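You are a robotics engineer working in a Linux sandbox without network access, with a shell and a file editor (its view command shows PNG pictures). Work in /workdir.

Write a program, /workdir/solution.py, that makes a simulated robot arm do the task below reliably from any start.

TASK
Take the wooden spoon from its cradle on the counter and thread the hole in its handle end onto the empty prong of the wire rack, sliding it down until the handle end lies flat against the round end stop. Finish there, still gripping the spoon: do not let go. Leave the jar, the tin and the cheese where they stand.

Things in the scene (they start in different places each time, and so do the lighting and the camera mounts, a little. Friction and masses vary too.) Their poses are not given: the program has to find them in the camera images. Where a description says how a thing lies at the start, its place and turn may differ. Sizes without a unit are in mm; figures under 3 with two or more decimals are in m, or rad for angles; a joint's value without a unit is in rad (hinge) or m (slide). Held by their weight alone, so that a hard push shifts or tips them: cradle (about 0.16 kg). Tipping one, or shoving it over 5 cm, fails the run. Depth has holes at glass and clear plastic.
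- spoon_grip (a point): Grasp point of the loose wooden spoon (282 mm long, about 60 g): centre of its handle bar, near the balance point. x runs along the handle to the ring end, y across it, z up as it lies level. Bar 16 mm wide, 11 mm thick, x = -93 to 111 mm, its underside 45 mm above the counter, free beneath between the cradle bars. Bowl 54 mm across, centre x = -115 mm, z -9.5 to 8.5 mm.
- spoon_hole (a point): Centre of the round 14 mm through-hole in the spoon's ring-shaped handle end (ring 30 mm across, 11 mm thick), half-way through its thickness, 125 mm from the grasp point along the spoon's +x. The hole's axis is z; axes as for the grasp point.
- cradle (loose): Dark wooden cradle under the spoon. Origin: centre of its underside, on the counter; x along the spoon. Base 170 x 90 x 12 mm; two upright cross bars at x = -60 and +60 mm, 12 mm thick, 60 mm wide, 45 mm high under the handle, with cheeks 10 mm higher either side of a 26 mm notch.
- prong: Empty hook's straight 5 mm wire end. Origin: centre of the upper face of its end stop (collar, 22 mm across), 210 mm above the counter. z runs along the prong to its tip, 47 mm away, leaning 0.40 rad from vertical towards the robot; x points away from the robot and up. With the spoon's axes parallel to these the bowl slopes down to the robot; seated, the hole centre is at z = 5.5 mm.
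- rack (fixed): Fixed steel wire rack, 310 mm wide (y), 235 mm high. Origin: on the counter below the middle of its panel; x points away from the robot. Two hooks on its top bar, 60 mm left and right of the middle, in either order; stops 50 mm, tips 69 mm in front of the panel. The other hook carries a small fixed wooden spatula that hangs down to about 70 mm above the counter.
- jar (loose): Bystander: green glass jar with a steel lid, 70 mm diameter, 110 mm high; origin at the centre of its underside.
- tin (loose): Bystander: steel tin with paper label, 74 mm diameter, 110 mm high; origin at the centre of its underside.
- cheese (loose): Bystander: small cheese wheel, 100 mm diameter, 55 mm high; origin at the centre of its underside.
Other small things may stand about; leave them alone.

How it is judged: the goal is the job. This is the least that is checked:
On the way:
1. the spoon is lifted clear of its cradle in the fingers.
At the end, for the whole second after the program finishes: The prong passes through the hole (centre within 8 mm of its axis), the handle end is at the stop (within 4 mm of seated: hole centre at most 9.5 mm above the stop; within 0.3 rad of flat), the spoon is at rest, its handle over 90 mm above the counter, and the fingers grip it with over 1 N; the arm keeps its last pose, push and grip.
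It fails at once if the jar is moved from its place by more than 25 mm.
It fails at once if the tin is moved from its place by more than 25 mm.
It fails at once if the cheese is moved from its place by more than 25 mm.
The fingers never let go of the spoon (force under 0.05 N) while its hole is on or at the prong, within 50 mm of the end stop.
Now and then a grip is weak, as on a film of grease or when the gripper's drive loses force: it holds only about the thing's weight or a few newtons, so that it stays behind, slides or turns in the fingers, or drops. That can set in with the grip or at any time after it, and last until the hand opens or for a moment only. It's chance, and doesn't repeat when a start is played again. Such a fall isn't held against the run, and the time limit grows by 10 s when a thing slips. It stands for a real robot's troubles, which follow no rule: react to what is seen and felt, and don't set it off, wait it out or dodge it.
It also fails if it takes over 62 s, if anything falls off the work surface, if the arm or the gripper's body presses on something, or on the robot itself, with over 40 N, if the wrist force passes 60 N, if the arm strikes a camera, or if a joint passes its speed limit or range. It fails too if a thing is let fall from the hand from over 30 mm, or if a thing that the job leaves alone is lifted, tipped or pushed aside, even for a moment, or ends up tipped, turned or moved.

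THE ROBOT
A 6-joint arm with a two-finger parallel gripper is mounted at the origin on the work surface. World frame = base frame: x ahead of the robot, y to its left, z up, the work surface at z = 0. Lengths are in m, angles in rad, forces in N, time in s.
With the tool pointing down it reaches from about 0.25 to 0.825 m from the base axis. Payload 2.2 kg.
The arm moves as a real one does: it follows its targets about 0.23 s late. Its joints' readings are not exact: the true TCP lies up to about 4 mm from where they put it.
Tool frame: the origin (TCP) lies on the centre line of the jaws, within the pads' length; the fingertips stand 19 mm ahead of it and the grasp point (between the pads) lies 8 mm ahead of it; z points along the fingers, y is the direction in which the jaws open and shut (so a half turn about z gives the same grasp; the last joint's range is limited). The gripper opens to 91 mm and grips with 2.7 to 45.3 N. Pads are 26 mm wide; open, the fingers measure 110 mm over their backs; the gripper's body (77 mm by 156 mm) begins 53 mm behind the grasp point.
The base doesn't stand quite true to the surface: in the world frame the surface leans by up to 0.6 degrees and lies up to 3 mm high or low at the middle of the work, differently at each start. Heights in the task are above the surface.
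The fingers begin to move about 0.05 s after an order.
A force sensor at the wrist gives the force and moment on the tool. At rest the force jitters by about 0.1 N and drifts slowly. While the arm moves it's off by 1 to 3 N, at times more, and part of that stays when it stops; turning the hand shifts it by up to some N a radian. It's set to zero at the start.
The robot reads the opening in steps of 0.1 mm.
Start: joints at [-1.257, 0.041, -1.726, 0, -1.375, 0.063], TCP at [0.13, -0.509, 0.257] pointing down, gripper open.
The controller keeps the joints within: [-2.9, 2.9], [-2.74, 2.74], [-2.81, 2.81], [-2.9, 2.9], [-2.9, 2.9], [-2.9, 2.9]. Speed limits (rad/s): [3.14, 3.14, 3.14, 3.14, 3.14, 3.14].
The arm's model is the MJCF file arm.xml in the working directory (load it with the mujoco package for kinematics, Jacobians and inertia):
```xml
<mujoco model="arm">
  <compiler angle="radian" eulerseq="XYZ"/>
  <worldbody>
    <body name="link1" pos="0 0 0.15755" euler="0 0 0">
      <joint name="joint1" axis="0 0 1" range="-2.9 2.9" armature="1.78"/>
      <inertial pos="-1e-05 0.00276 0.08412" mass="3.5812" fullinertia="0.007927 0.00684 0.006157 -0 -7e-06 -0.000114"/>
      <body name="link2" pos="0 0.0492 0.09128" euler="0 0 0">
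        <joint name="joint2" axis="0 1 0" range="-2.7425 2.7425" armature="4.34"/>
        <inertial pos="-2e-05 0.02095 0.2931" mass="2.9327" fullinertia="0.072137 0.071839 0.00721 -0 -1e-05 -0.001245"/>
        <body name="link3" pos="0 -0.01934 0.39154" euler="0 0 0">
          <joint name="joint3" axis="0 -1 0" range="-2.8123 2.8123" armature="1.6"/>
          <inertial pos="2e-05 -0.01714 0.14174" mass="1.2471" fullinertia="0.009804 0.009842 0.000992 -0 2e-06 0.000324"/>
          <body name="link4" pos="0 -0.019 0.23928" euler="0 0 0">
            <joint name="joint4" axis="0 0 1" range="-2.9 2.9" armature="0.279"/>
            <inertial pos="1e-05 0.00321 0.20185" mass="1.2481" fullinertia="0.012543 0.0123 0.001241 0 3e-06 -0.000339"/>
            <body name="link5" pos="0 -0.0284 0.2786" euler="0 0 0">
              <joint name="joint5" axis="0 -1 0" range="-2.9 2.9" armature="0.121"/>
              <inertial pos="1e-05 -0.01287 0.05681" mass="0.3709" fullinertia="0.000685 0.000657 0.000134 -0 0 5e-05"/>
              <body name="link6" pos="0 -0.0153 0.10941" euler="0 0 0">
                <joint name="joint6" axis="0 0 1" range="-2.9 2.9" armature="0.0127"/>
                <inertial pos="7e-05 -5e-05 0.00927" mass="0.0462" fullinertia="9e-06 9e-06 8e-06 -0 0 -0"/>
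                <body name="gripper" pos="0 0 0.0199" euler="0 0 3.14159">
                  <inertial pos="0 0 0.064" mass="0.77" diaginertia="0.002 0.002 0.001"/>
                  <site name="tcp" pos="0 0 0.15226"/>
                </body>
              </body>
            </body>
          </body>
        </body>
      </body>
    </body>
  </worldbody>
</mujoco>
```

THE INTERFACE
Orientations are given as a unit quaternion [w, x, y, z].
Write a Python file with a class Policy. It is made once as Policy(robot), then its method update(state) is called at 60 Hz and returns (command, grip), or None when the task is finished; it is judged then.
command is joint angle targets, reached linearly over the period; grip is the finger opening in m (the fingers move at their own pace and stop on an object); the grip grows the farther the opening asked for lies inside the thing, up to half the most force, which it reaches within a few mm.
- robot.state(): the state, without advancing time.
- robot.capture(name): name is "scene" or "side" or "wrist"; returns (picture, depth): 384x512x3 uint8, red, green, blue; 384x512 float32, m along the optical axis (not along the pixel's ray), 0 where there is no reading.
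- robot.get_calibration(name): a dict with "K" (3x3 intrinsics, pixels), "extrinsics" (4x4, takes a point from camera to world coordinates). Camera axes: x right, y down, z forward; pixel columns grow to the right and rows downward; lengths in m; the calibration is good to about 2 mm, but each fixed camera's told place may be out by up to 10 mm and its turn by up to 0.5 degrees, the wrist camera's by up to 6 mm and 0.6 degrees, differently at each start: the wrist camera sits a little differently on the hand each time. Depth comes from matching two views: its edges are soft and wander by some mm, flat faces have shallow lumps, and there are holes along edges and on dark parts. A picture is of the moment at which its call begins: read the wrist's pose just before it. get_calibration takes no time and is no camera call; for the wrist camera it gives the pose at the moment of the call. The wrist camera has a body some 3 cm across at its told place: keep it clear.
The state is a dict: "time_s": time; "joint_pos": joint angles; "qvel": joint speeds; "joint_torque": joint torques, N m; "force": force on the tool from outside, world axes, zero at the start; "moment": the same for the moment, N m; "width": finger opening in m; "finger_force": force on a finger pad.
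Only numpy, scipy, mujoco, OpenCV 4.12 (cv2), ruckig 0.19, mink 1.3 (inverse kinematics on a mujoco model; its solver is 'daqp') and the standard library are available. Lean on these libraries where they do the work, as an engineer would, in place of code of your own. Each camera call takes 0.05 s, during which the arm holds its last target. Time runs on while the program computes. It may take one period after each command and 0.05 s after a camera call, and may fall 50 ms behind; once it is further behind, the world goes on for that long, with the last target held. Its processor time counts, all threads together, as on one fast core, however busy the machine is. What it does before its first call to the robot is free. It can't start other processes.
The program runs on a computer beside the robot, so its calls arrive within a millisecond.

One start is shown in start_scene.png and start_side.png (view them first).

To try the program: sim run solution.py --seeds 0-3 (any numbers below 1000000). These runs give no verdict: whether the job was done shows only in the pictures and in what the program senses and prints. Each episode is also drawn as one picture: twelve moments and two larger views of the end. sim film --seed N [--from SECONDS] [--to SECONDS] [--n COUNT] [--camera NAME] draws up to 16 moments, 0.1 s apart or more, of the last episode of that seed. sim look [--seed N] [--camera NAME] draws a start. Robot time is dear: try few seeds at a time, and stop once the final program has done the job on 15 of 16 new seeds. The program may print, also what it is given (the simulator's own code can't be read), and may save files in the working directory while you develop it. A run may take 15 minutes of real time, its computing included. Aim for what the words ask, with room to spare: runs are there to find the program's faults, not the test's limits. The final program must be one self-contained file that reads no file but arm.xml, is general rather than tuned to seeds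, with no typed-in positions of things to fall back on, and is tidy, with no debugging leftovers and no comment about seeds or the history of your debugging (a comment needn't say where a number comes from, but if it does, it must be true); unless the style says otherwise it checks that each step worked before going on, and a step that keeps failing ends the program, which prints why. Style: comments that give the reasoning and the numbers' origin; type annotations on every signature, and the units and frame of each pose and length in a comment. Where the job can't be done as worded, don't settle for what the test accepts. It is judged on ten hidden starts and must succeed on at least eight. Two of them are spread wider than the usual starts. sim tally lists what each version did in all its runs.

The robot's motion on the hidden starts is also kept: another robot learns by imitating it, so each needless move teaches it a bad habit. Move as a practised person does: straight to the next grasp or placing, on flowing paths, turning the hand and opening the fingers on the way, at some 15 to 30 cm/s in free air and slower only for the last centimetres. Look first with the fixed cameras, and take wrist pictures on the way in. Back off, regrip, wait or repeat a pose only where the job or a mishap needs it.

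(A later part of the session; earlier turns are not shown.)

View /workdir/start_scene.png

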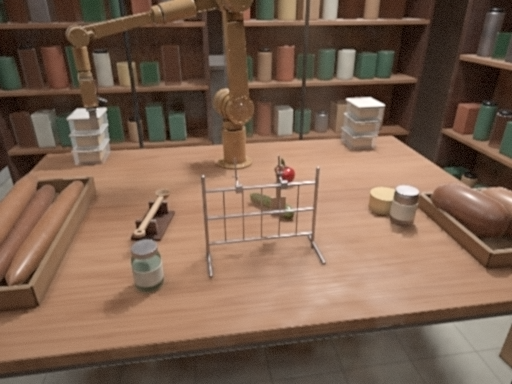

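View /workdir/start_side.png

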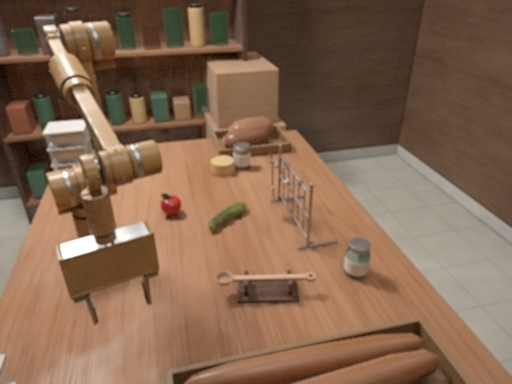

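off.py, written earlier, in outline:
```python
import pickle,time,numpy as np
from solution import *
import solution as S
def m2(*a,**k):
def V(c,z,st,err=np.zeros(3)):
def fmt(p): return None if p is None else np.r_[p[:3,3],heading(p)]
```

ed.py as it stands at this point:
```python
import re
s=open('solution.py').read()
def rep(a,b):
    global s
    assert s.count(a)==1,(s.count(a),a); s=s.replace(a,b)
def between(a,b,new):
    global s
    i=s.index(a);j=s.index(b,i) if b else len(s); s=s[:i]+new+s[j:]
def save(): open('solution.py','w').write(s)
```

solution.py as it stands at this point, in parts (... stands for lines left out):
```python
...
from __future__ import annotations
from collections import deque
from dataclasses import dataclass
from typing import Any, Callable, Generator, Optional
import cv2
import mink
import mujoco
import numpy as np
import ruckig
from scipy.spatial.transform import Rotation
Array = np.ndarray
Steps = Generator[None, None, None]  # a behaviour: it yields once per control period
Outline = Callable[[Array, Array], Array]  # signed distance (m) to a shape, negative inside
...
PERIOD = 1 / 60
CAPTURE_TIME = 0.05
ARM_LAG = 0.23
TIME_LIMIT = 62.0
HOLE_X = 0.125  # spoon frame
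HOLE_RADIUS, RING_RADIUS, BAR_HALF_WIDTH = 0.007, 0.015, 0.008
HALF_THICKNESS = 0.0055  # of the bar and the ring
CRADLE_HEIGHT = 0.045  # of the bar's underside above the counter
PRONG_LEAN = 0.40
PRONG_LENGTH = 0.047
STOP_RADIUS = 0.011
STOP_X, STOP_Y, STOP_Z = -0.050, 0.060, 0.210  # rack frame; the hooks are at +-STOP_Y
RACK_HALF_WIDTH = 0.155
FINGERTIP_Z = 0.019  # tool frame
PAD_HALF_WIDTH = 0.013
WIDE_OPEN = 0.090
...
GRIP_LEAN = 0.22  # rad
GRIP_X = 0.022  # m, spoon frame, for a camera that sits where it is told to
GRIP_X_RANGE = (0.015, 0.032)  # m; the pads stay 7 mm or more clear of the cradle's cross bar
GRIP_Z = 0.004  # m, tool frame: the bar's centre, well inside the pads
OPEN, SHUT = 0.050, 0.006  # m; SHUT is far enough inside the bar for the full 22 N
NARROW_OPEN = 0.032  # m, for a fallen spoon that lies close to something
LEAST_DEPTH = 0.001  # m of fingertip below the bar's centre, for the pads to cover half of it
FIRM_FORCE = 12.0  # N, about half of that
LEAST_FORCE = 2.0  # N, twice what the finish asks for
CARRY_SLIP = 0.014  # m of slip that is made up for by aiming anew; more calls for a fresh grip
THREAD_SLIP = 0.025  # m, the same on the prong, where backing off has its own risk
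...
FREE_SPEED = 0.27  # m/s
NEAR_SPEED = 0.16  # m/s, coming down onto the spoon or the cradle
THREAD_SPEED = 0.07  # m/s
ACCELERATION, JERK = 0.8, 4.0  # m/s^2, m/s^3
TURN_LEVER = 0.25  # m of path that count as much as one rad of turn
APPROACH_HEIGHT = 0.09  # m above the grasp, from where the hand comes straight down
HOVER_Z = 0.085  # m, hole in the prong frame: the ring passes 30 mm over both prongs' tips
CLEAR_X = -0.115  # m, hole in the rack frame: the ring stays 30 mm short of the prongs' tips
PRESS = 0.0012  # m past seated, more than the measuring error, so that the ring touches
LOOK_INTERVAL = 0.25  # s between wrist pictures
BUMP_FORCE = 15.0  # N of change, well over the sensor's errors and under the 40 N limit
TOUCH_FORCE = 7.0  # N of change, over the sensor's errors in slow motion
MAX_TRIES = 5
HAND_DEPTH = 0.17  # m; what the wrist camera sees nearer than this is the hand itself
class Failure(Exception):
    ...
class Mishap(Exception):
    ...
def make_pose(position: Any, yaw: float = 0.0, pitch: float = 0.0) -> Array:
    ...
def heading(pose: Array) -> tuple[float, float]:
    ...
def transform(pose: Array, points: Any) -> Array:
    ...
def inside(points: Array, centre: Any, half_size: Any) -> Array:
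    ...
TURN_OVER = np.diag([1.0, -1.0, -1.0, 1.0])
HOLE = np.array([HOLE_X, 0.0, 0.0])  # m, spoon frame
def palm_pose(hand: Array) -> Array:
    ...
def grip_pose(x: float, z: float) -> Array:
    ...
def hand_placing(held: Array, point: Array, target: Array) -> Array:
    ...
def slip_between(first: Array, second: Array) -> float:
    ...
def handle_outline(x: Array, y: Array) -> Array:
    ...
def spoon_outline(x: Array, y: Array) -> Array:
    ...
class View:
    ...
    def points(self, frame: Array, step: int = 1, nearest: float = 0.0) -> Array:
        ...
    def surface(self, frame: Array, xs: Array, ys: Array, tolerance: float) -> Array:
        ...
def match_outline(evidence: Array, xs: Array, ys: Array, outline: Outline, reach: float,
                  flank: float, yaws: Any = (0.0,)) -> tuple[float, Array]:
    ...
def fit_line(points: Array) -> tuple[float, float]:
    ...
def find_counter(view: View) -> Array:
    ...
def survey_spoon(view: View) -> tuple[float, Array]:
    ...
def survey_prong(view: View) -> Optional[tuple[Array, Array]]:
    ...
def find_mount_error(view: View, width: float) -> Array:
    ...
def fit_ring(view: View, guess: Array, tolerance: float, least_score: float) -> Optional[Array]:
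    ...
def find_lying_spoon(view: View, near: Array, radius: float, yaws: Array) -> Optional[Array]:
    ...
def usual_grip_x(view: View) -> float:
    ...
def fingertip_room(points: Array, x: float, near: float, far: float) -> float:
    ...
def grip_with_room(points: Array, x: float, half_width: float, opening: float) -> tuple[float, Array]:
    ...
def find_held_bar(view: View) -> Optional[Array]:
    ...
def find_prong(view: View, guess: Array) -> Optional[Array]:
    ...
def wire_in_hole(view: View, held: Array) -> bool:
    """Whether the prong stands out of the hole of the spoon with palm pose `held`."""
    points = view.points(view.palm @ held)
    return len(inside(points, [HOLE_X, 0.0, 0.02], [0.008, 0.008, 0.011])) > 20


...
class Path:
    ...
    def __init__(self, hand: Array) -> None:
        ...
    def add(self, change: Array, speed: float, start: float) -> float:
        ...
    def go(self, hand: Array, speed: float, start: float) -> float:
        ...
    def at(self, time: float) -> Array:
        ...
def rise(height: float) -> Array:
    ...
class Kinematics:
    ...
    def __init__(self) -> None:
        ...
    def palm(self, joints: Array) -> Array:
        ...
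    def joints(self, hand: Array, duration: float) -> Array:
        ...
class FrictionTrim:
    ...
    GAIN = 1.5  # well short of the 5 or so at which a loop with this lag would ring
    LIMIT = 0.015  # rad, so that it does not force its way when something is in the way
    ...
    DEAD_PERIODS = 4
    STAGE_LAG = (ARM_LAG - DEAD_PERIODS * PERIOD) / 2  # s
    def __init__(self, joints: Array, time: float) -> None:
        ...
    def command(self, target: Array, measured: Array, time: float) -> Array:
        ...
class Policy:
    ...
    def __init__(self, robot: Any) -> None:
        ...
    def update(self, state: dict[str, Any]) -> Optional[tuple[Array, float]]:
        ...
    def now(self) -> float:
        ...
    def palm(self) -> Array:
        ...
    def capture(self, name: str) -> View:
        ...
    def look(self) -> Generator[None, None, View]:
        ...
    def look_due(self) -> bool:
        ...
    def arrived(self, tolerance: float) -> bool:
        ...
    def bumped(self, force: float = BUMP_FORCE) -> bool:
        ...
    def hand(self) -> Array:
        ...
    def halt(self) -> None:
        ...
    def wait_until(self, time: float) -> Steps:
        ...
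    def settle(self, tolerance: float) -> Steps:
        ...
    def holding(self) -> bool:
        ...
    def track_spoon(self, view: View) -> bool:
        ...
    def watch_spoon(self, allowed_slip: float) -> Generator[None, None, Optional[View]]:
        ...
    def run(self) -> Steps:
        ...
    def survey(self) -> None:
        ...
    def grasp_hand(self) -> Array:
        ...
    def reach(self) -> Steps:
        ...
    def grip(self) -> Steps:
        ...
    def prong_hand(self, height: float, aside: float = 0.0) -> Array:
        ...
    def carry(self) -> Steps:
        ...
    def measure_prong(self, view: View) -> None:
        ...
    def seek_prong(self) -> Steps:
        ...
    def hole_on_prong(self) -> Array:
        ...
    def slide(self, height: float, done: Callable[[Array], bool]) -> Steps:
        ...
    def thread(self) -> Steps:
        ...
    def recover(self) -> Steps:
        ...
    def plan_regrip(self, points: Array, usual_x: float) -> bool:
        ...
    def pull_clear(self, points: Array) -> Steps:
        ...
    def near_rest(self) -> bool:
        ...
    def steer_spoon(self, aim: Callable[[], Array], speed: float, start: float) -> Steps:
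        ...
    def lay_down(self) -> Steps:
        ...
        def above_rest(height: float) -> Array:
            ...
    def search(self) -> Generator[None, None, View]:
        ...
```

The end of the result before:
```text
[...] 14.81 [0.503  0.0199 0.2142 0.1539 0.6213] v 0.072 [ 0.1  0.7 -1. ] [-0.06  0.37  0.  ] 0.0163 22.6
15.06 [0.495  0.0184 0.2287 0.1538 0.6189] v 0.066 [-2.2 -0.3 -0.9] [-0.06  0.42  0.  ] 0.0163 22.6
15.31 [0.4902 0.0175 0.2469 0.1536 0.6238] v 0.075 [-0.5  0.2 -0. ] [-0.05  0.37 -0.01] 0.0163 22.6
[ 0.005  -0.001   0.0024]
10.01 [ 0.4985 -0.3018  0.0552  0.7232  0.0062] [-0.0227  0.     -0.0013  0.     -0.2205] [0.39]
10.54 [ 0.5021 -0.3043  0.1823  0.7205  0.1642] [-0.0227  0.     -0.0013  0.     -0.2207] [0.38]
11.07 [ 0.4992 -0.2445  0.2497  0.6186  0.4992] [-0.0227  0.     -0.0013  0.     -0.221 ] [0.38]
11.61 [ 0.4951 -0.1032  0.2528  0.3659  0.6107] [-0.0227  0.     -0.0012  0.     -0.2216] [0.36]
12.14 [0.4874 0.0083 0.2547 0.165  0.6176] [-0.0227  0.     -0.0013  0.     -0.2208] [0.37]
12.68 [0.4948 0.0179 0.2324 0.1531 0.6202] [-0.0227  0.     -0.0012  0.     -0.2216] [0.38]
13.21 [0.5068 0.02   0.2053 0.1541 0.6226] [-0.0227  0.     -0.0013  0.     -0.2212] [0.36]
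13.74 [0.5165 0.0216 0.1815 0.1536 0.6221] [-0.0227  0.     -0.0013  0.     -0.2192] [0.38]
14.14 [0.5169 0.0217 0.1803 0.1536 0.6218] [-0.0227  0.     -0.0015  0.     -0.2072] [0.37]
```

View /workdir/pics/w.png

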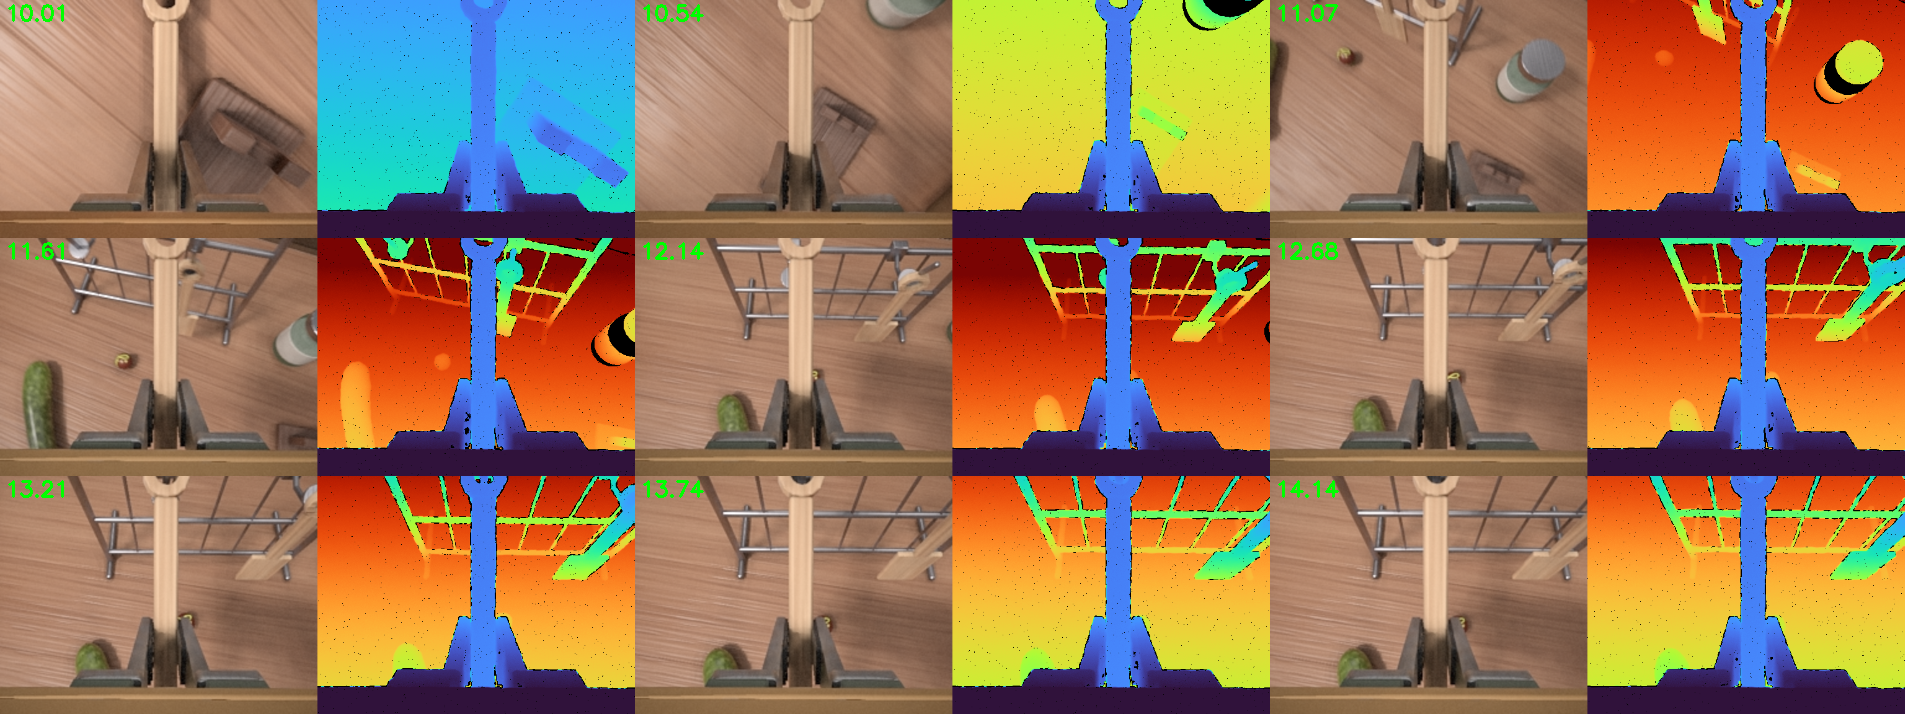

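```bash
cd /workdir; cat > wi.py <<'E'
from off import *
import glob
def cnt(i,err):
    n,st,c,im,z=i;v=V(c,z,st,err);b=find_held_bar(v)
    if b is None: return
    sp=fit_ring(v,v.palm@b,.003,.3);s=sc()
    if sp is None: return
    P=v.points(sp);old=len(inside(P,[HOLE_X,0,.02],[.008,.008,.011]))
    Q=P[(np.hypot(P[:,0]-HOLE_X,P[:,1])<.005)&(P[:,2]>-.001)&(P[:,2]<.045)]
    p=transform(np.linalg.inv(v.camera)@sp,[HOLE_X,0,.0055])@v.intrinsics.T
    return old,len(Q),round(p[1]/p[2]),s[0]
for f in sorted(glob.glob('d/r*.pkl')):
    try: log,ims,tr,err=pickle.load(open(f,'rb'))
    except Exception: continue
    print(f,cnt(ims[-1],err),cnt(ims[-8],err), cnt([i for i in ims if i[1]['time_s']<13.9][-1],err) if '546687' in f else '')
E
python wi.py
```

```text
d/r278605.pkl (195, 347, 14, 0.53) (0, 4, 16, 0.54) 
d/r301912.pkl (170, 325, 14, 0.52) (0, 6, 16, 0.51) 
d/r316807.pkl (218, 370, 15, 0.54) (0, 2, 17, 0.53) 
d/r363114.pkl (210, 360, 13, 0.52) (0, 1, 15, 0.52) 
d/r368415.pkl (135, 290, 15, 0.51) (0, 4, 15, 0.52) 
d/r393505.pkl (205, 327, 20, 0.57) (0, 2, 20, 0.57) 
d/r413332.pkl (235, 391, 18, 0.54) (0, 3, 18, 0.55) 
d/r445867.pkl (176, 324, 14, 0.54) (0, 2, 16, 0.54) 
d/r461240.pkl (195, 352, 14, 0.52) (0, 0, 14, 0.52) 
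d/r468769.pkl (115, 382, 193, 0.73) (0, 0, 193, 0.74) 
d/r486543.pkl (223, 369, 15, 0.53) (0, 3, 17, 0.53) 
d/r491091.pkl (245, 362, 22, 0.6) (0, 2, 24, 0.64) 
d/r491544.pkl (249, 373, 18, 0.55) (0, 1, 18, 0.55) 
d/r535856.pkl (303, 433, 23, 0.58) (0, 2, 24, 0.63) 
d/r536791.pkl (306, 452, 18, 0.52) (0, 3, 18, 0.53) 
d/r546687.pkl (77, 235, 1, 0.41) (0, 7, 6, 0.41) (0, 120, -5, 0.37)
d/r556168.pkl (164, 328, 14, 0.52) (0, 4, 14, 0.51) 
d/r573116.pkl (240, 349, 19, 0.56) (0, 1, 21, 0.62) 
d/r588469.pkl (206, 369, 13, 0.51) (0, 3, 15, 0.52) 
d/r590053.pkl None (0, 6, 16, 0.54) 
d/r609309.pkl (218, 365, 15, 0.54) (0, 4, 16, 0.53) 
d/r610002.pkl (209, 362, 15, 0.52) (0, 2, 15, 0.52) 
d/r611999.pkl (212, 327, 21, 0.58) (0, 0, 23, 0.6) 
d/r629271.pkl (229, 370, 14, 0.52) (0, 2, 16, 0.52) 
d/r651265.pkl (233, 390, 16, 0.53) (0, 3, 19, 0.54) 
d/r673885.pkl (203, 344, 16, 0.53) (0, 0, 18, 0.55) 
d/r690141.pkl (265, 396, 24, 0.6) (0, 0, 24, 0.61) 
d/r693240.pkl (213, 372, 16, 0.52) (0, 3, 16, 0.54) 
d/r724653.pkl (150, 283, 13, 0.53) (0, 1, 15, 0.52) 
d/r780121.pkl (168, 330, 16, 0.54) (0, 2, 19, 0.55)
```

```bash
cd /workdir; python - <<'E'
from ed import *
between('''    """Whether the prong stands out''',"\n\n# ------",'''    """Whether the prong stands in the hole of the spoon with palm pose `held`."""
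    points = inside(view.points(view.palm @ held), [HOLE_X, 0.0, 0.022], [0.005, 0.005, 0.023])
    # The wire gives over 100 readings in and above the hole's upper half, an empty hole under 10.
    return np.sum(np.hypot(points[:, 0] - HOLE_X, points[:, 1]) < 0.005) > 40
''')
save()
E
cat > cl.py <<'E'
from off import *
import glob
a=np.linspace(0,6.28,16);B=np.c_[-.115+.027*np.cos(a),.027*np.sin(a),a*0-.0095]
for f in sorted(glob.glob('d/r*.pkl')):
    try: log,ims,tr,err=pickle.load(open(f,'rb'))
    except Exception: continue
    v=V(ims[1][2],ims[1][4],ims[1][1]);P=inside(v.points(find_counter(v)),[.3,.15,.08],[.12,.15,.06])
    r=survey_prong(V(ims[0][2],ims[0][4],ims[0][1]))[1];b=transform(r@make_pose([-.125,0,.0055]),B)
    print(f,fmt(r)[[0,1,3]],'top',P[P[:,2].argmax()],'bowl',b.mean(0),'clear %.3f'%np.linalg.norm(P[:,None]-b[None],axis=2).min())
E
python cl.py; cat solution.py
```

```text
d/r278605.pkl [ 0.596   0.0684 -0.16  ] top [0.2153 0.1648 0.0894] bowl [0.3808 0.1031 0.1135] clear 0.075
d/r301912.pkl [ 0.562   0.0165 -0.1   ] top [0.2199 0.162  0.0916] bowl [0.3451 0.0382 0.1135] clear 0.081
d/r316807.pkl [ 0.6732 -0.007   0.12  ] top [0.2133 0.162  0.0931] bowl [ 0.4568 -0.0331  0.1135] clear 0.098
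d/r363114.pkl [0.6325 0.0375 0.    ] top [0.2019 0.2951 0.1092] bowl [0.4145 0.0375 0.1135] clear 0.064
d/r368415.pkl [0.6349 0.1848 0.12  ] top [0.2191 0.1625 0.0915] bowl [0.4186 0.1587 0.1135] clear 0.084
d/r393505.pkl [0.5377 0.0724 0.12  ] top [0.2199 0.1563 0.0914] bowl [0.3213 0.0463 0.1135] clear 0.094
d/r413332.pkl [0.5909 0.0512 0.04  ] top [0.2138 0.162  0.0863] bowl [0.3731 0.0425 0.1135] clear 0.071
d/r445867.pkl [0.581  0.2297 0.08  ] top [0.2336 0.157  0.0886] bowl [0.3637 0.2122 0.1135] clear 0.079
d/r461240.pkl [0.6027 0.0278 0.1   ] top [0.251  0.2345 0.1261] bowl [0.3859 0.0061 0.1135] clear 0.071
d/r468769.pkl [ 0.6648  0.1181 -0.16  ] top [0.2232 0.1617 0.0884] bowl [0.4496 0.1528 0.1135] clear 0.086
d/r486543.pkl [ 0.6631  0.001  -0.04  ] top [0.214  0.1512 0.0887] bowl [0.4453 0.0097 0.1135] clear 0.075
d/r491091.pkl [ 0.5604 -0.065  -0.04  ] top [0.2342 0.215  0.1349] bowl [ 0.3426 -0.0562  0.1135] clear 0.189
d/r491544.pkl [0.5129 0.1404 0.14  ] top [0.226  0.16   0.0878] bowl [0.2971 0.11   0.1135] clear 0.051
d/r535856.pkl [0.5521 0.2199 0.18  ] top [0.2083 0.15   0.0915] bowl [0.3376 0.1809 0.1135] clear 0.070
d/r536791.pkl [0.6367 0.033  0.04  ] top [0.2173 0.1698 0.0894] bowl [0.4189 0.0243 0.1135] clear 0.070
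d/r546687.pkl [0.6223 0.0448 0.14  ] top [0.2248 0.2648 0.1149] bowl [0.4065 0.0144 0.1135] clear 0.065
d/r556168.pkl [ 0.6483 -0.0064 -0.06  ] top [0.2047 0.161  0.0888] bowl [0.4307 0.0067 0.1135] clear 0.073
d/r573116.pkl [ 0.6253  0.2815 -0.16  ] top [0.2151 0.1676 0.0871] bowl [0.4102 0.3162 0.1135] clear 0.157
d/r588469.pkl [ 0.6273  0.2492 -0.18  ] top [0.2214 0.157  0.0882] bowl [0.4128 0.2882 0.1135] clear 0.151
d/r590053.pkl [0.5725 0.2525 0.    ] top [0.2169 0.1763 0.0904] bowl [0.3545 0.2525 0.1135] clear 0.090
d/r609309.pkl [0.6075 0.2117 0.08  ] top [0.185  0.0105 0.1018] bowl [0.3903 0.1943 0.1135] clear 0.098
d/r610002.pkl [0.5371 0.0313 0.1   ] top [0.2189 0.1623 0.0887] bowl [0.3202 0.0095 0.1135] clear 0.131
d/r611999.pkl [ 0.611   0.0356 -0.16  ] top [0.2349 0.1639 0.0918] bowl [0.3958 0.0703 0.1135] clear 0.072
d/r629271.pkl [0.6425 0.0925 0.    ] top [0.1942 0.2544 0.1381] bowl [0.4245 0.0925 0.1135] clear 0.067
d/r651265.pkl [0.5725 0.1725 0.    ] top [0.2062 0.1569 0.0915] bowl [0.3545 0.1725 0.1135] clear 0.083
d/r673885.pkl [ 0.57    0.2139 -0.18  ] top [0.184  0.2297 0.1369] bowl [0.3556 0.2529 0.1135] clear 0.094
d/r690141.pkl [ 0.6249  0.115  -0.02  ] top [0.2178 0.1502 0.0882] bowl [0.407  0.1194 0.1135] clear 0.078
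d/r693240.pkl [ 0.5652 -0.0287  0.06  ] top [0.2144 0.1575 0.0922] bowl [ 0.3477 -0.0417  0.1135] clear 0.182
d/r724653.pkl [ 0.6165  0.1308 -0.06  ] top [0.2172 0.1705 0.0917] bowl [0.3989 0.1438 0.1135] clear 0.081
d/r780121.pkl [0.6164 0.2134 0.16  ] top [0.2189 0.1628 0.0922] bowl [0.4012 0.1787 0.1135] clear 0.100
"""Take the wooden spoon from its cradle and thread it onto the rack's empty prong.

The fixed cameras give the spoon and the prong to about 2 cm. The wrist camera refines
both on the way in and keeps watching the spoon in the fingers. Hole and prong are thus
measured by the same camera at the same hand orientation, so its mounting error and the
arm's own error cancel, which the 4.5 mm of play between prong and hole calls for.

Units are m, rad, s and N. A "pose" is a 4x4 matrix that takes points from the thing's own
frame, as the task defines it, to the frame named with it. A "hand vector" is the TCP's
(x, y, z, yaw, pitch) in the world; at positive pitch the fingers lean towards tool +x.
"""
from __future__ import annotations

from collections import deque
from dataclasses import dataclass
from typing import Any, Callable, Generator, Optional

import cv2
import mink
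import mujoco
import numpy as np
import ruckig
from scipy.spatial.transform import Rotation

Array = np.ndarray
Steps = Generator[None, None, None]  # a behaviour: it yields once per control period
Outline = Callable[[Array, Array], Array]  # signed distance (m) to a shape, negative inside

# From the task's description (m, rad, s).
PERIOD = 1 / 60
CAPTURE_TIME = 0.05
ARM_LAG = 0.23
TIME_LIMIT = 62.0
HOLE_X = 0.125  # spoon frame
HOLE_RADIUS, RING_RADIUS, BAR_HALF_WIDTH = 0.007, 0.015, 0.008
HALF_THICKNESS = 0.0055  # of the bar and the ring
CRADLE_HEIGHT = 0.045  # of the bar's underside above the counter
PRONG_LEAN = 0.40
PRONG_LENGTH = 0.047
STOP_RADIUS = 0.011
STOP_X, STOP_Y, STOP_Z = -0.050, 0.060, 0.210  # rack frame; the hooks are at +-STOP_Y
RACK_HALF_WIDTH = 0.155
FINGERTIP_Z = 0.019  # tool frame
PAD_HALF_WIDTH = 0.013
WIDE_OPEN = 0.090

# The grip. The wrist camera sees only 11 degrees past the fingers' direction, so the hole
# is in its picture only if the hand leans and grips a little towards the ring. More lean
# would bring joint 5 near its singularity at the rack; more offset would twist the grip.
GRIP_LEAN = 0.22  # rad
GRIP_X = 0.022  # m, spoon frame, for a camera that sits where it is told to
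GRIP_X_RANGE = (0.015, 0.032)  # m; the pads stay 7 mm or more clear of the cradle's cross bar
GRIP_Z = 0.004  # m, tool frame: the bar's centre, well inside the pads
OPEN, SHUT = 0.050, 0.006  # m; SHUT is far enough inside the bar for the full 22 N
NARROW_OPEN = 0.032  # m, for a fallen spoon that lies close to something
LEAST_DEPTH = 0.001  # m of fingertip below the bar's centre, for the pads to cover half of it
FIRM_FORCE = 12.0  # N, about half of that
LEAST_FORCE = 2.0  # N, twice what the finish asks for
CARRY_SLIP = 0.014  # m of slip that is made up for by aiming anew; more calls for a fresh grip
THREAD_SLIP = 0.025  # m, the same on the prong, where backing off has its own risk

# Motion.
FREE_SPEED = 0.27  # m/s
NEAR_SPEED = 0.16  # m/s, coming down onto the spoon or the cradle
THREAD_SPEED = 0.07  # m/s
ACCELERATION, JERK = 0.8, 4.0  # m/s^2, m/s^3
TURN_LEVER = 0.25  # m of path that count as much as one rad of turn
APPROACH_HEIGHT = 0.09  # m above the grasp, from where the hand comes straight down
HOVER_Z = 0.085  # m, hole in the prong frame: the ring passes 30 mm over both prongs' tips
CLEAR_X = -0.115  # m, hole in the rack frame: the ring stays 30 mm short of the prongs' tips
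PRESS = 0.0012  # m past seated, more than the measuring error, so that the ring touches
LOOK_INTERVAL = 0.25  # s between wrist pictures
BUMP_FORCE = 15.0  # N of change, well over the sensor's errors and under the 40 N limit
TOUCH_FORCE = 7.0  # N of change, over the sensor's errors in slow motion
MAX_TRIES = 5
HAND_DEPTH = 0.17  # m; what the wrist camera sees nearer than this is the hand itself


class Failure(Exception):
    """The job cannot go on."""


class Mishap(Exception):
    """A step did not work, and the spoon has to be gripped afresh."""


# ---------------------------------------------------------------- geometry


def make_pose(position: Any, yaw: float = 0.0, pitch: float = 0.0) -> Array:
    """Pose at `position` (m) whose x axis heads along `yaw` and rises by `pitch` (rad)."""
    pose = np.eye(4)
    pose[:3, :3] = Rotation.from_euler("ZY", [yaw, -pitch]).as_matrix()
    pose[:3, 3] = position
    return pose


def heading(pose: Array) -> tuple[float, float]:
    """Yaw and pitch (rad) of a pose's x axis."""
    return float(np.arctan2(pose[1, 0], pose[0, 0])), float(np.arcsin(pose[2, 0]))


def transform(pose: Array, points: Any) -> Array:
    """Take points (..., 3; m) from a pose's own frame to the frame it is given in."""
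    return np.asarray(points) @ pose[:3, :3].T + pose[:3, 3]


def inside(points: Array, centre: Any, half_size: Any) -> Array:
    """Those of the points (N, 3) that lie in a box; all in m, in one frame."""
    return points[np.all(np.abs(points - centre) < half_size, axis=1)]


# The "palm" frame is the tool frame turned over (z up when the fingers point down), so that
# a held spoon's pose in it is a small yaw and pitch, as on the counter.
TURN_OVER = np.diag([1.0, -1.0, -1.0, 1.0])
HOLE = np.array([HOLE_X, 0.0, 0.0])  # m, spoon frame


def palm_pose(hand: Array) -> Array:
    """World pose of the palm frame for a hand vector."""
    return make_pose(hand[:3], hand[3], hand[4])


def grip_pose(x: float, z: float) -> Array:
    """Palm pose of a spoon gripped at its `x` (m), with the bar's centre at the tool's `z` (m)."""
    return make_pose([0.0, 0.0, -z], 0.0, -GRIP_LEAN) @ make_pose([-x, 0.0, 0.0])


def hand_placing(held: Array, point: Array, target: Array) -> Array:
    """Hand vector that puts `point` (m, spoon frame) of a spoon with palm pose `held` at
    the origin of the world pose `target`, with the spoon's x axis along the target's."""
    yaw, pitch = heading(target @ np.linalg.inv(held))
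    offset = transform(make_pose(np.zeros(3), yaw, pitch) @ held, point)
    return np.r_[target[:3, 3] - offset, yaw, pitch]


def slip_between(first: Array, second: Array) -> float:
    """How far (m) the spoon has slipped between two palm poses: the hole's shift, or twice
    the bar's shift along the pads, which have only 15 mm to spare, if that is more."""
    at_hole = transform(first, HOLE) - transform(second, HOLE)
    at_pads = np.linalg.inv(first)[2, 3] - np.linalg.inv(second)[2, 3]
    return float(max(np.linalg.norm(at_hole), 2 * abs(at_pads)))


def handle_outline(x: Array, y: Array) -> Array:
    """The bar and the ring with its hole, seen along the spoon's z."""
    radius = np.hypot(x - HOLE_X, y)
    bar = np.maximum(np.abs(y) - BAR_HALF_WIDTH, np.abs(x - 0.009) - 0.102)
    return np.minimum(bar, np.maximum(radius - RING_RADIUS, HOLE_RADIUS - radius))


def spoon_outline(x: Array, y: Array) -> Array:
    """The whole spoon, seen along its z."""
    return np.minimum(handle_outline(x, y), np.hypot(x + 0.115, y) - 0.027)


# ---------------------------------------------------------------- seeing


@dataclass
class View:
    """One depth picture."""

    depth: Array  # m along the optical axis, 0 where there is no reading
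    intrinsics: Array
    camera: Array  # world pose of the camera
    palm: Array  # world pose of the palm frame at that moment

    def points(self, frame: Array, step: int = 1, nearest: float = 0.0) -> Array:
        """Every `step`th reading beyond `nearest` (m), as (N, 3) m in the world pose `frame`."""
        depth = self.depth[::step, ::step]
        rows, columns = np.nonzero(depth > nearest)
        rays = np.c_[columns * step, rows * step, np.ones(len(rows))]
        rays = rays @ np.linalg.inv(self.intrinsics).T
        return transform(np.linalg.inv(frame) @ self.camera, rays * depth[rows, columns, None])

    def surface(self, frame: Array, xs: Array, ys: Array, tolerance: float) -> Array:
        """Map over the grid `ys` by `xs` (m) in the z = 0 plane of the world pose `frame`:
        +1 where a surface lies within `tolerance` (m) of the plane, -1 where the camera sees
        past it, and 0 where it cannot tell (hidden, no reading, outside the picture)."""
        x, y = np.meshgrid(xs, ys)
        to_camera = np.linalg.inv(self.camera) @ frame
        pixels = transform(to_camera, np.dstack([x, y, 0 * x])) @ self.intrinsics.T
        plane_depth = np.maximum(pixels[..., 2], 1e-3)
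        where = (pixels[..., :2] / plane_depth[..., None]).astype(np.float32)
        depth = cv2.remap(self.depth, where, None, cv2.INTER_NEAREST)
        height = np.linalg.inv(to_camera)[2, 3] * (1 - depth / plane_depth)
        evidence = (np.abs(height) < tolerance).astype(np.float32) - (height < -tolerance)
        return evidence * (depth > 0)


def match_outline(evidence: Array, xs: Array, ys: Array, outline: Outline, reach: float,
                  flank: float, yaws: Any = (0.0,)) -> tuple[float, Array]:
    """Best fit of a shape, at most `reach` (m) from its origin, to a map as from
    View.surface. The shape should be filled and a band `flank` (m) wide around it empty.
    Returns the score (1 is perfect) and the shape's pose in the map's frame."""
    cell = xs[1] - xs[0]
    half = int((reach + flank) / cell) + 1
    u, v = np.meshgrid(*2 * [np.arange(-half, half + 1) * cell])
    fits = []
    for yaw in yaws:
        distance = outline(u * np.cos(yaw) + v * np.sin(yaw), v * np.cos(yaw) - u * np.sin(yaw))
        filled, empty = distance < 0, (distance > cell / 2) & (distance < flank)
        kernel = (filled / filled.sum() - empty / empty.sum()).astype(np.float32) / 2
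        scores = cv2.filter2D(evidence, -1, kernel, borderType=cv2.BORDER_CONSTANT)
        _, score, _, (column, row) = cv2.minMaxLoc(scores)
        fits.append((score, xs[column], ys[row], yaw))
    score, x, y, yaw = max(fits)
    return score, make_pose([x, y, 0.0], yaw)


def fit_line(points: Array) -> tuple[float, float]:
    """Offset (m) and slope of the line through points (N, 2; m), heedless of stray ones."""
    dx, dy, x, y = cv2.fitLine(points.astype(np.float32) * 1000, cv2.DIST_L1, 0, 0.01, 0.001).ravel()
    slope = float(dy / dx) if dx else 0.0
    return float(y - slope * x) / 1000, slope


def find_counter(view: View) -> Array:
    """World pose of the counter (z up from its surface) as this camera sees it. Heights
    taken from it are free of the camera's errors in height and tilt."""
    # Within the arm's reach, and within the heights that those errors can cause.
    points = inside(view.points(np.eye(4), 4), [0.5, 0.0, 0.0], [0.4, 0.6, 0.025])
    if len(points) < 500:
        raise Failure("a fixed camera does not see the counter")
    for _ in range(4):
        basis = np.c_[points[:, :2], np.ones(len(points))]
        plane = np.linalg.lstsq(basis, points[:, 2], rcond=None)[0]
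        residual = points[:, 2] - basis @ plane
        points = points[np.abs(residual) < 2.5 * residual.std()]
    counter = make_pose([0.0, 0.0, plane[2]])
    counter[:3, :3] = Rotation.from_rotvec([plane[1], -plane[0], 0.0]).as_matrix()
    return counter


def survey_spoon(view: View) -> tuple[float, Array]:
    """Score and rough world pose of the spoon in its cradle, from a fixed camera."""
    height = CRADLE_HEIGHT + HALF_THICKNESS
    plane = find_counter(view) @ make_pose([0.0, 0.0, height])
    xs, ys = np.arange(0.05, 0.95, 0.005), np.arange(-0.7, 0.7, 0.005)  # the arm's reach
    evidence = view.surface(plane, xs, ys, 0.015)
    score, pose = match_outline(evidence, xs, ys, spoon_outline, 0.142, 0.02,
                                np.arange(-np.pi, np.pi, 0.1))
    pose[2, 3] = height
    return score, pose


def survey_prong(view: View) -> Optional[tuple[Array, Array]]:
    """Rough world poses of the rack and of its empty prong, from a camera facing its panel."""
    points = inside(view.points(find_counter(view)), [0.6, 0.1, 0.155], [0.35, 0.55, 0.085])
    upper = points[points[:, 2] > 0.145]  # little but the rack stands this tall
< truncated lines 282-759 >
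... height it lies on something else, for which the grip was not planned.
            if spoon is not None and abs(spoon[2, 3] - self.spoon[2, 3]) < 0.02:
                self.spoon = spoon
                self.path.go(self.grasp_hand() + rise(0.0 if descending else APPROACH_HEIGHT),
                             NEAR_SPEED, self.now())
                if not descending:  # set off down as the sweep and its correction die away
                    self.path.add(rise(-APPROACH_HEIGHT), self.approach_speed, max(self.now(), self.path.end - 0.45))
                    descending = True
            elif not descending and self.now() > above + 1.0:
                raise Mishap("the wrist camera does not find the spoon")

    def grip(self) -> Steps:
        """Shut the fingers and check that they hold the bar firmly."""
        self.opening = SHUT
        deadline = self.now() + 1.2  # they take about 0.45 s
        # Until they are down to the bar's 16 mm, it is still being turned square to the pads.
        while self.state["finger_force"] < FIRM_FORCE or self.state["width"] > 0.0168:
            if self.now() > deadline:
                raise Mishap("the fingers have no firm hold")
            yield
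        while not self.track_spoon((yield from self.look())):
            if self.now() > deadline:
                raise Mishap("the ring is not seen ahead of the fingers")
        self.gripped = self.held

    def prong_hand(self, height: float, aside: float = 0.0) -> Array:
        """Hand vector that holds the spoon square to the prong, with the hole `height` (m)
        up its axis and `aside` (m) along its y."""
        return hand_placing(self.held, HOLE, self.prong @ make_pose([0.0, aside, height]))

    def carry(self) -> Steps:
        """Lift the spoon and bring its hole over the prong from the side: the handle hides
        the prong once they line up, so the prong is measured on the way."""
        hover, start = self.prong_hand(HOVER_Z), self.now()
        hole = transform(np.linalg.inv(self.rack) @ self.spoon, HOLE)  # m, rack frame
        if abs(hole[1]) < RACK_HALF_WIDTH + 0.03 and hole[0] > CLEAR_X:
            # The ring lies under the hooks: draw it out, staying below the spatula.
            out = np.r_[(CLEAR_X - hole[0]) * self.rack[:3, 0], 0.0, 0.0]
            self.path.add(rise(0.02), NEAR_SPEED, start)
            start = self.path.add(out, NEAR_SPEED, start + 0.25) - 0.3
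        lifted = self.path.add(rise(hover[2] - self.path.goal[2]), FREE_SPEED, start)
        # Tilt once clear of the cradle. The tilted handle is lower than the prongs' tips, so
        # if the hand is farther out than it will be at the rack, also draw it back now.
        beyond = max(0.0, (self.path.goal[:3] - hover[:3]) @ self.rack[:3, 0])
        tilt = np.r_[-beyond * self.rack[:3, 0], 0.0, hover[4] - self.path.goal[4]]
        self.path.add(tilt, NEAR_SPEED, start + 0.35)
        # Set off sideways once above the jar and the tin, or later if the rack is close by.
        gap = np.hypot(max(0.0, CLEAR_X - hole[0]), max(0.0, abs(hole[1]) - RACK_HALF_WIDTH))
        over = self.path.go(hover, FREE_SPEED, lifted - min(0.65, 0.25 + gap / FREE_SPEED))

        firm_at = self.now()
        while self.now() < over - 0.25 or not self.prong_measured:
            view = yield from self.watch_spoon(CARRY_SLIP)
            # A failing grip is not taken to the prong, where the spoon must not be lost.
            # Just over the cradle it is best given up at once, while the spoon cannot fall.
            if self.state["finger_force"] >= FIRM_FORCE:
                firm_at = self.now()
            elif self.near_rest() or self.now() > firm_at + 0.4:
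                raise Mishap("the grip has gone weak")
            if view is not None and self.now() > lifted:
                self.measure_prong(view)
                self.path.go(self.prong_hand(HOVER_Z), NEAR_SPEED, self.now())
            if not self.prong_measured and self.now() > over + ARM_LAG:
                yield from self.seek_prong()
                over = self.path.go(self.prong_hand(HOVER_Z), NEAR_SPEED, self.now())

    def measure_prong(self, view: View) -> None:
        """Update the prong's pose if this wrist picture shows it."""
        prong = find_prong(view, self.prong)
        if prong is not None:
            self.prong, self.prong_measured = prong, True

    def seek_prong(self) -> Steps:
        """The prong was missed on the way in: look at it from beside, towards the other hook."""
        inward = -np.sign(transform(np.linalg.inv(self.rack), self.prong[:3, 3])[1])
        for aside in (0.06 * inward, -0.06 * inward):
            end = self.path.go(self.prong_hand(HOVER_Z + 0.02, aside), NEAR_SPEED, self.now())
            while self.now() < end + 0.6:
                view = yield from self.watch_spoon(CARRY_SLIP)
                if view is not None:
                    self.measure_prong(view)
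                if self.prong_measured:
                    return
        raise Failure("the wrist camera does not find the empty prong")

    def hole_on_prong(self) -> Array:
        """The hole's centre (m) in the prong frame."""
        return transform(np.linalg.inv(self.prong) @ self.palm() @ self.held, HOLE)

    def slide(self, height: float, done: Callable[[Array], bool]) -> Steps:
        """Send the hole to `height` (m) on the prong's axis, making up for any small slip,
        until `done` holds for its centre (m, prong frame)."""
        aimed_with = self.held
        deadline = self.path.go(self.prong_hand(height), THREAD_SPEED, self.now()) + 1.5
        while not done(self.hole_on_prong()):
            if self.now() > deadline:
                raise Mishap("the ring does not go where it is sent")
            yield from self.watch_spoon(THREAD_SLIP)
            if slip_between(self.held, aimed_with) > 0.002:
                aimed_with = self.held
                self.path.go(self.prong_hand(height), THREAD_SPEED, self.now())

    def thread(self) -> Steps:
        """Slide the ring down the prong onto the stop, and check the result."""
        # The ring goes on past the tip only once it is lined up to a third of the hole's play.
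        clear = PRONG_LENGTH + HALF_THICKNESS + 0.006
        yield from self.slide(clear, lambda hole: hole[2] < clear + 0.018 and np.hypot(*hole[:2]) < 0.0015)
        yield from self.slide(HALF_THICKNESS - PRESS, lambda hole: (
            hole[2] < HALF_THICKNESS + 0.0015 and self.now() > self.path.end + 1.5 * ARM_LAG))
        view = yield from self.look()
        if not self.track_spoon(view) or not wire_in_hole(view, self.held):
            raise Mishap("the prong is not seen through the hole")
        if self.hole_on_prong()[2] > HALF_THICKNESS + 0.002:
            raise Mishap("the ring is not down on the stop")
        if self.state["finger_force"] < LEAST_FORCE:
            raise Mishap("the grip is too weak to finish with")

    # ---- after a mishap

    def recover(self) -> Steps:
        """Bring the open fingers around the handle again. A grip that has slipped may stay
        weak until the hand opens, so a spoon that is still held is first laid down."""
        hole = self.hole_on_prong()
        at_prong = np.hypot(hole[0], hole[1]) < 0.03 and 0.0 < hole[2] < HOVER_Z - 0.01
        if at_prong and self.holding():
            off = np.r_[(HOVER_Z - hole[2]) * self.prong[:3, 2], 0.0, 0.0] + self.path.goal
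            yield from self.steer_spoon(lambda: off, THREAD_SPEED, self.now())
        if at_prong and hole[2] < PRONG_LENGTH and not self.holding():
            raise Failure("the spoon has left the fingers while on the prong")
        if self.holding():
            yield from self.lay_down()
        laid_down = self.holding()
        self.opening = self.approach_opening
        if laid_down:
            yield from self.wait_until(self.now() + 0.4)  # the fingers open, the spoon settles
            view = yield from self.look()
            if self.track_spoon(view):  # it lies between the fingers
                lowest = self.grasp_hand()[2]  # m; the fingertips are known to have room down to here
                self.spoon = view.palm @ self.held
                grasp = self.grasp_hand()
                self.path.go(grasp + rise(max(0.0, lowest - grasp[2])), NEAR_SPEED, self.now())
                yield from self.settle(0.002)
                return
        if self.near_rest():  # most likely it has just stayed behind
            try:
                yield from self.reach()
                return
            except Mishap:
                self.halt()
        view = yield from self.search()
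        points = view.points(self.spoon, nearest=HAND_DEPTH)
        if not self.plan_regrip(points, usual_grip_x(view)):
            yield from self.pull_clear(points)
            raise Mishap("the spoon had to be pulled clear of what it lay against")
        yield from self.reach()

    def plan_regrip(self, points: Array, usual_x: float) -> bool:
        """Choose a grip on the fallen spoon's bar, at or near its x = `usual_x` (m), that
        has room among the points (N, 3; m, spoon frame); returns whether there is one."""
        options = []
        for opening in (OPEN, NARROW_OPEN):
            for shift in np.arange(-0.008, 0.057, 0.008):
                depth, grip = grip_with_room(points, usual_x + shift, BAR_HALF_WIDTH, opening)
                if depth >= LEAST_DEPTH:
                    # A millimetre of depth is worth 15 mm of departure from the usual grip.
                    options.append((depth - (abs(shift) + OPEN - opening) / 15, grip, opening))
        if not options:
            return False
        _, self.planned, self.approach_opening = max(options, key=lambda option: option[0])
        self.approach_speed = THREAD_SPEED  # the fingertips now have little room
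        return True

    def pull_clear(self, points: Array) -> Steps:
        """The bar lies too close to something for a finger to get in between: take the ring
        and draw the spoon to the freer side. The points (N, 3; m) are in the spoon frame."""
        depth, grip = grip_with_room(points, HOLE_X, RING_RADIUS, OPEN)
        if depth < LEAST_DEPTH or self.spoon[2, 3] > CRADLE_HEIGHT - 0.01:  # it would drag the cradle
            raise Failure("the spoon lies where the fingers have no room")
        side = max((-1, 1), key=lambda s: fingertip_room(points, GRIP_X, s * 0.013, s * 0.06))
        self.opening = OPEN
        above = self.path.go(hand_placing(grip, HOLE, self.spoon @ make_pose(HOLE)) + rise(0.04),
                             FREE_SPEED, self.now())
        self.path.add(rise(-0.04), THREAD_SPEED, above - 0.2)
        yield from self.settle(0.002)
        self.opening = SHUT
        self.path.add(np.r_[side * 0.035 * self.spoon[:3, 1] + [0, 0, 0.002], 0, 0], THREAD_SPEED, self.now() + 0.4)
        yield from self.settle(0.003)
        self.opening = OPEN
        yield from self.wait_until(self.now() + 0.3)  # the fingers open

    def near_rest(self) -> bool:
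        """Whether the hand is still low over the place where the spoon lay."""
        away = self.path.at(self.now())[:3] - self.grasp_hand()[:3]
        return np.hypot(away[0], away[1]) < 0.02 and away[2] < 0.08

    def steer_spoon(self, aim: Callable[[], Array], speed: float, start: float) -> Steps:
        """From `start` (s), go at `speed` (m/s) to the hand vector that `aim` gives, aiming anew
        as the spoon moves in the fingers, for as long as it stays there."""
        self.path.go(aim(), speed, start)
        give_up_aiming = self.path.end + 1.0
        while self.holding() and not self.arrived(0.003):
            if self.bumped() and self.near_rest():  # it is down on its rest, or all but
                break
            if self.bumped():
                raise Failure("the hand has run into something while putting the spoon back")
            if not self.look_due() or self.now() > give_up_aiming:
                yield
                continue
            self.track_spoon((yield from self.look()))
            if np.linalg.norm((aim() - self.path.goal)[:3]) > 0.003:
                self.path.go(aim(), speed, self.now())
        if not self.holding() or self.bumped():
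            self.halt()

    def lay_down(self) -> Steps:
        """Put the spoon back where it was taken from."""
        if self.near_rest():  # which will turn the spoon back as the hand comes down
            yield from self.steer_spoon(self.grasp_hand, NEAR_SPEED, self.now())
            return

        def above_rest(height: float) -> Array:
            """Hand vector that holds the spoon level and `height` (m) above its rest."""
            # Leaning more than 0.45 rad would bring the camera or the hand down among the things.
            yaw, pitch = heading(self.spoon)
            pitch = heading(self.held)[1] + np.clip(pitch - heading(self.held)[1], -0.45, 0.45)
            pinch = np.linalg.inv(self.held)[:3, 3] * [1.0, 0.0, 0.0]  # m, spoon frame
            place = transform(self.spoon, pinch) + [0.0, 0.0, height]
            return hand_placing(self.held, pinch, make_pose(place, yaw, pitch))

        # Level, the whole spoon has to be as high as its ring was, to clear the rack.
        highest = max(self.path.goal[2], transform(palm_pose(self.path.goal) @ self.held, HOLE)[2])
        over = above_rest(highest - self.spoon[2, 3])
        self.path.add((over - self.path.goal) * [0, 0, 1, 0, 1], FREE_SPEED, self.now())
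        back = self.path.go(over, FREE_SPEED, self.now() + 0.2)
        yield from self.steer_spoon(lambda: above_rest(0.002), NEAR_SPEED, back - 0.4)

    def search(self) -> Generator[None, None, View]:
        """Find the spoon from above, under the hand or else towards where it last lay, and
        return the picture that shows it."""
        self.opening = WIDE_OPEN  # so that the fingers hide less
        hand, yaw = self.path.goal, heading(self.spoon)[0]
        # The fingertips pass 30 mm over the prongs, and the camera takes in 0.35 by 0.5 m.
        height = STOP_Z + PRONG_LENGTH + FINGERTIP_Z + 0.03
        risen = self.path.add(rise(max(0.0, height - hand[2])), FREE_SPEED, self.now())
        for share, ahead in ((0.0, -0.05), (0.0, -0.15), (0.2, 0.05), (1.0, -0.05)):
            place = hand[:2] + share * (self.spoon[:2, 3] - hand[:2])
            place = place + ahead * np.array([np.cos(hand[3]), np.sin(hand[3])])
            self.path.go(np.r_[place, height, hand[3], GRIP_LEAN], FREE_SPEED, max(self.now(), risen - 0.5))
            yield from self.settle(0.01)
            view = yield from self.look()
            spoon = find_lying_spoon(view, view.camera[:3, 3], 0.2, yaw + np.arange(-np.pi, np.pi, 0.07))
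            if spoon is not None:
                self.spoon = spoon
                return view
        raise Failure("the spoon is not seen lying flat anywhere under its path")
```

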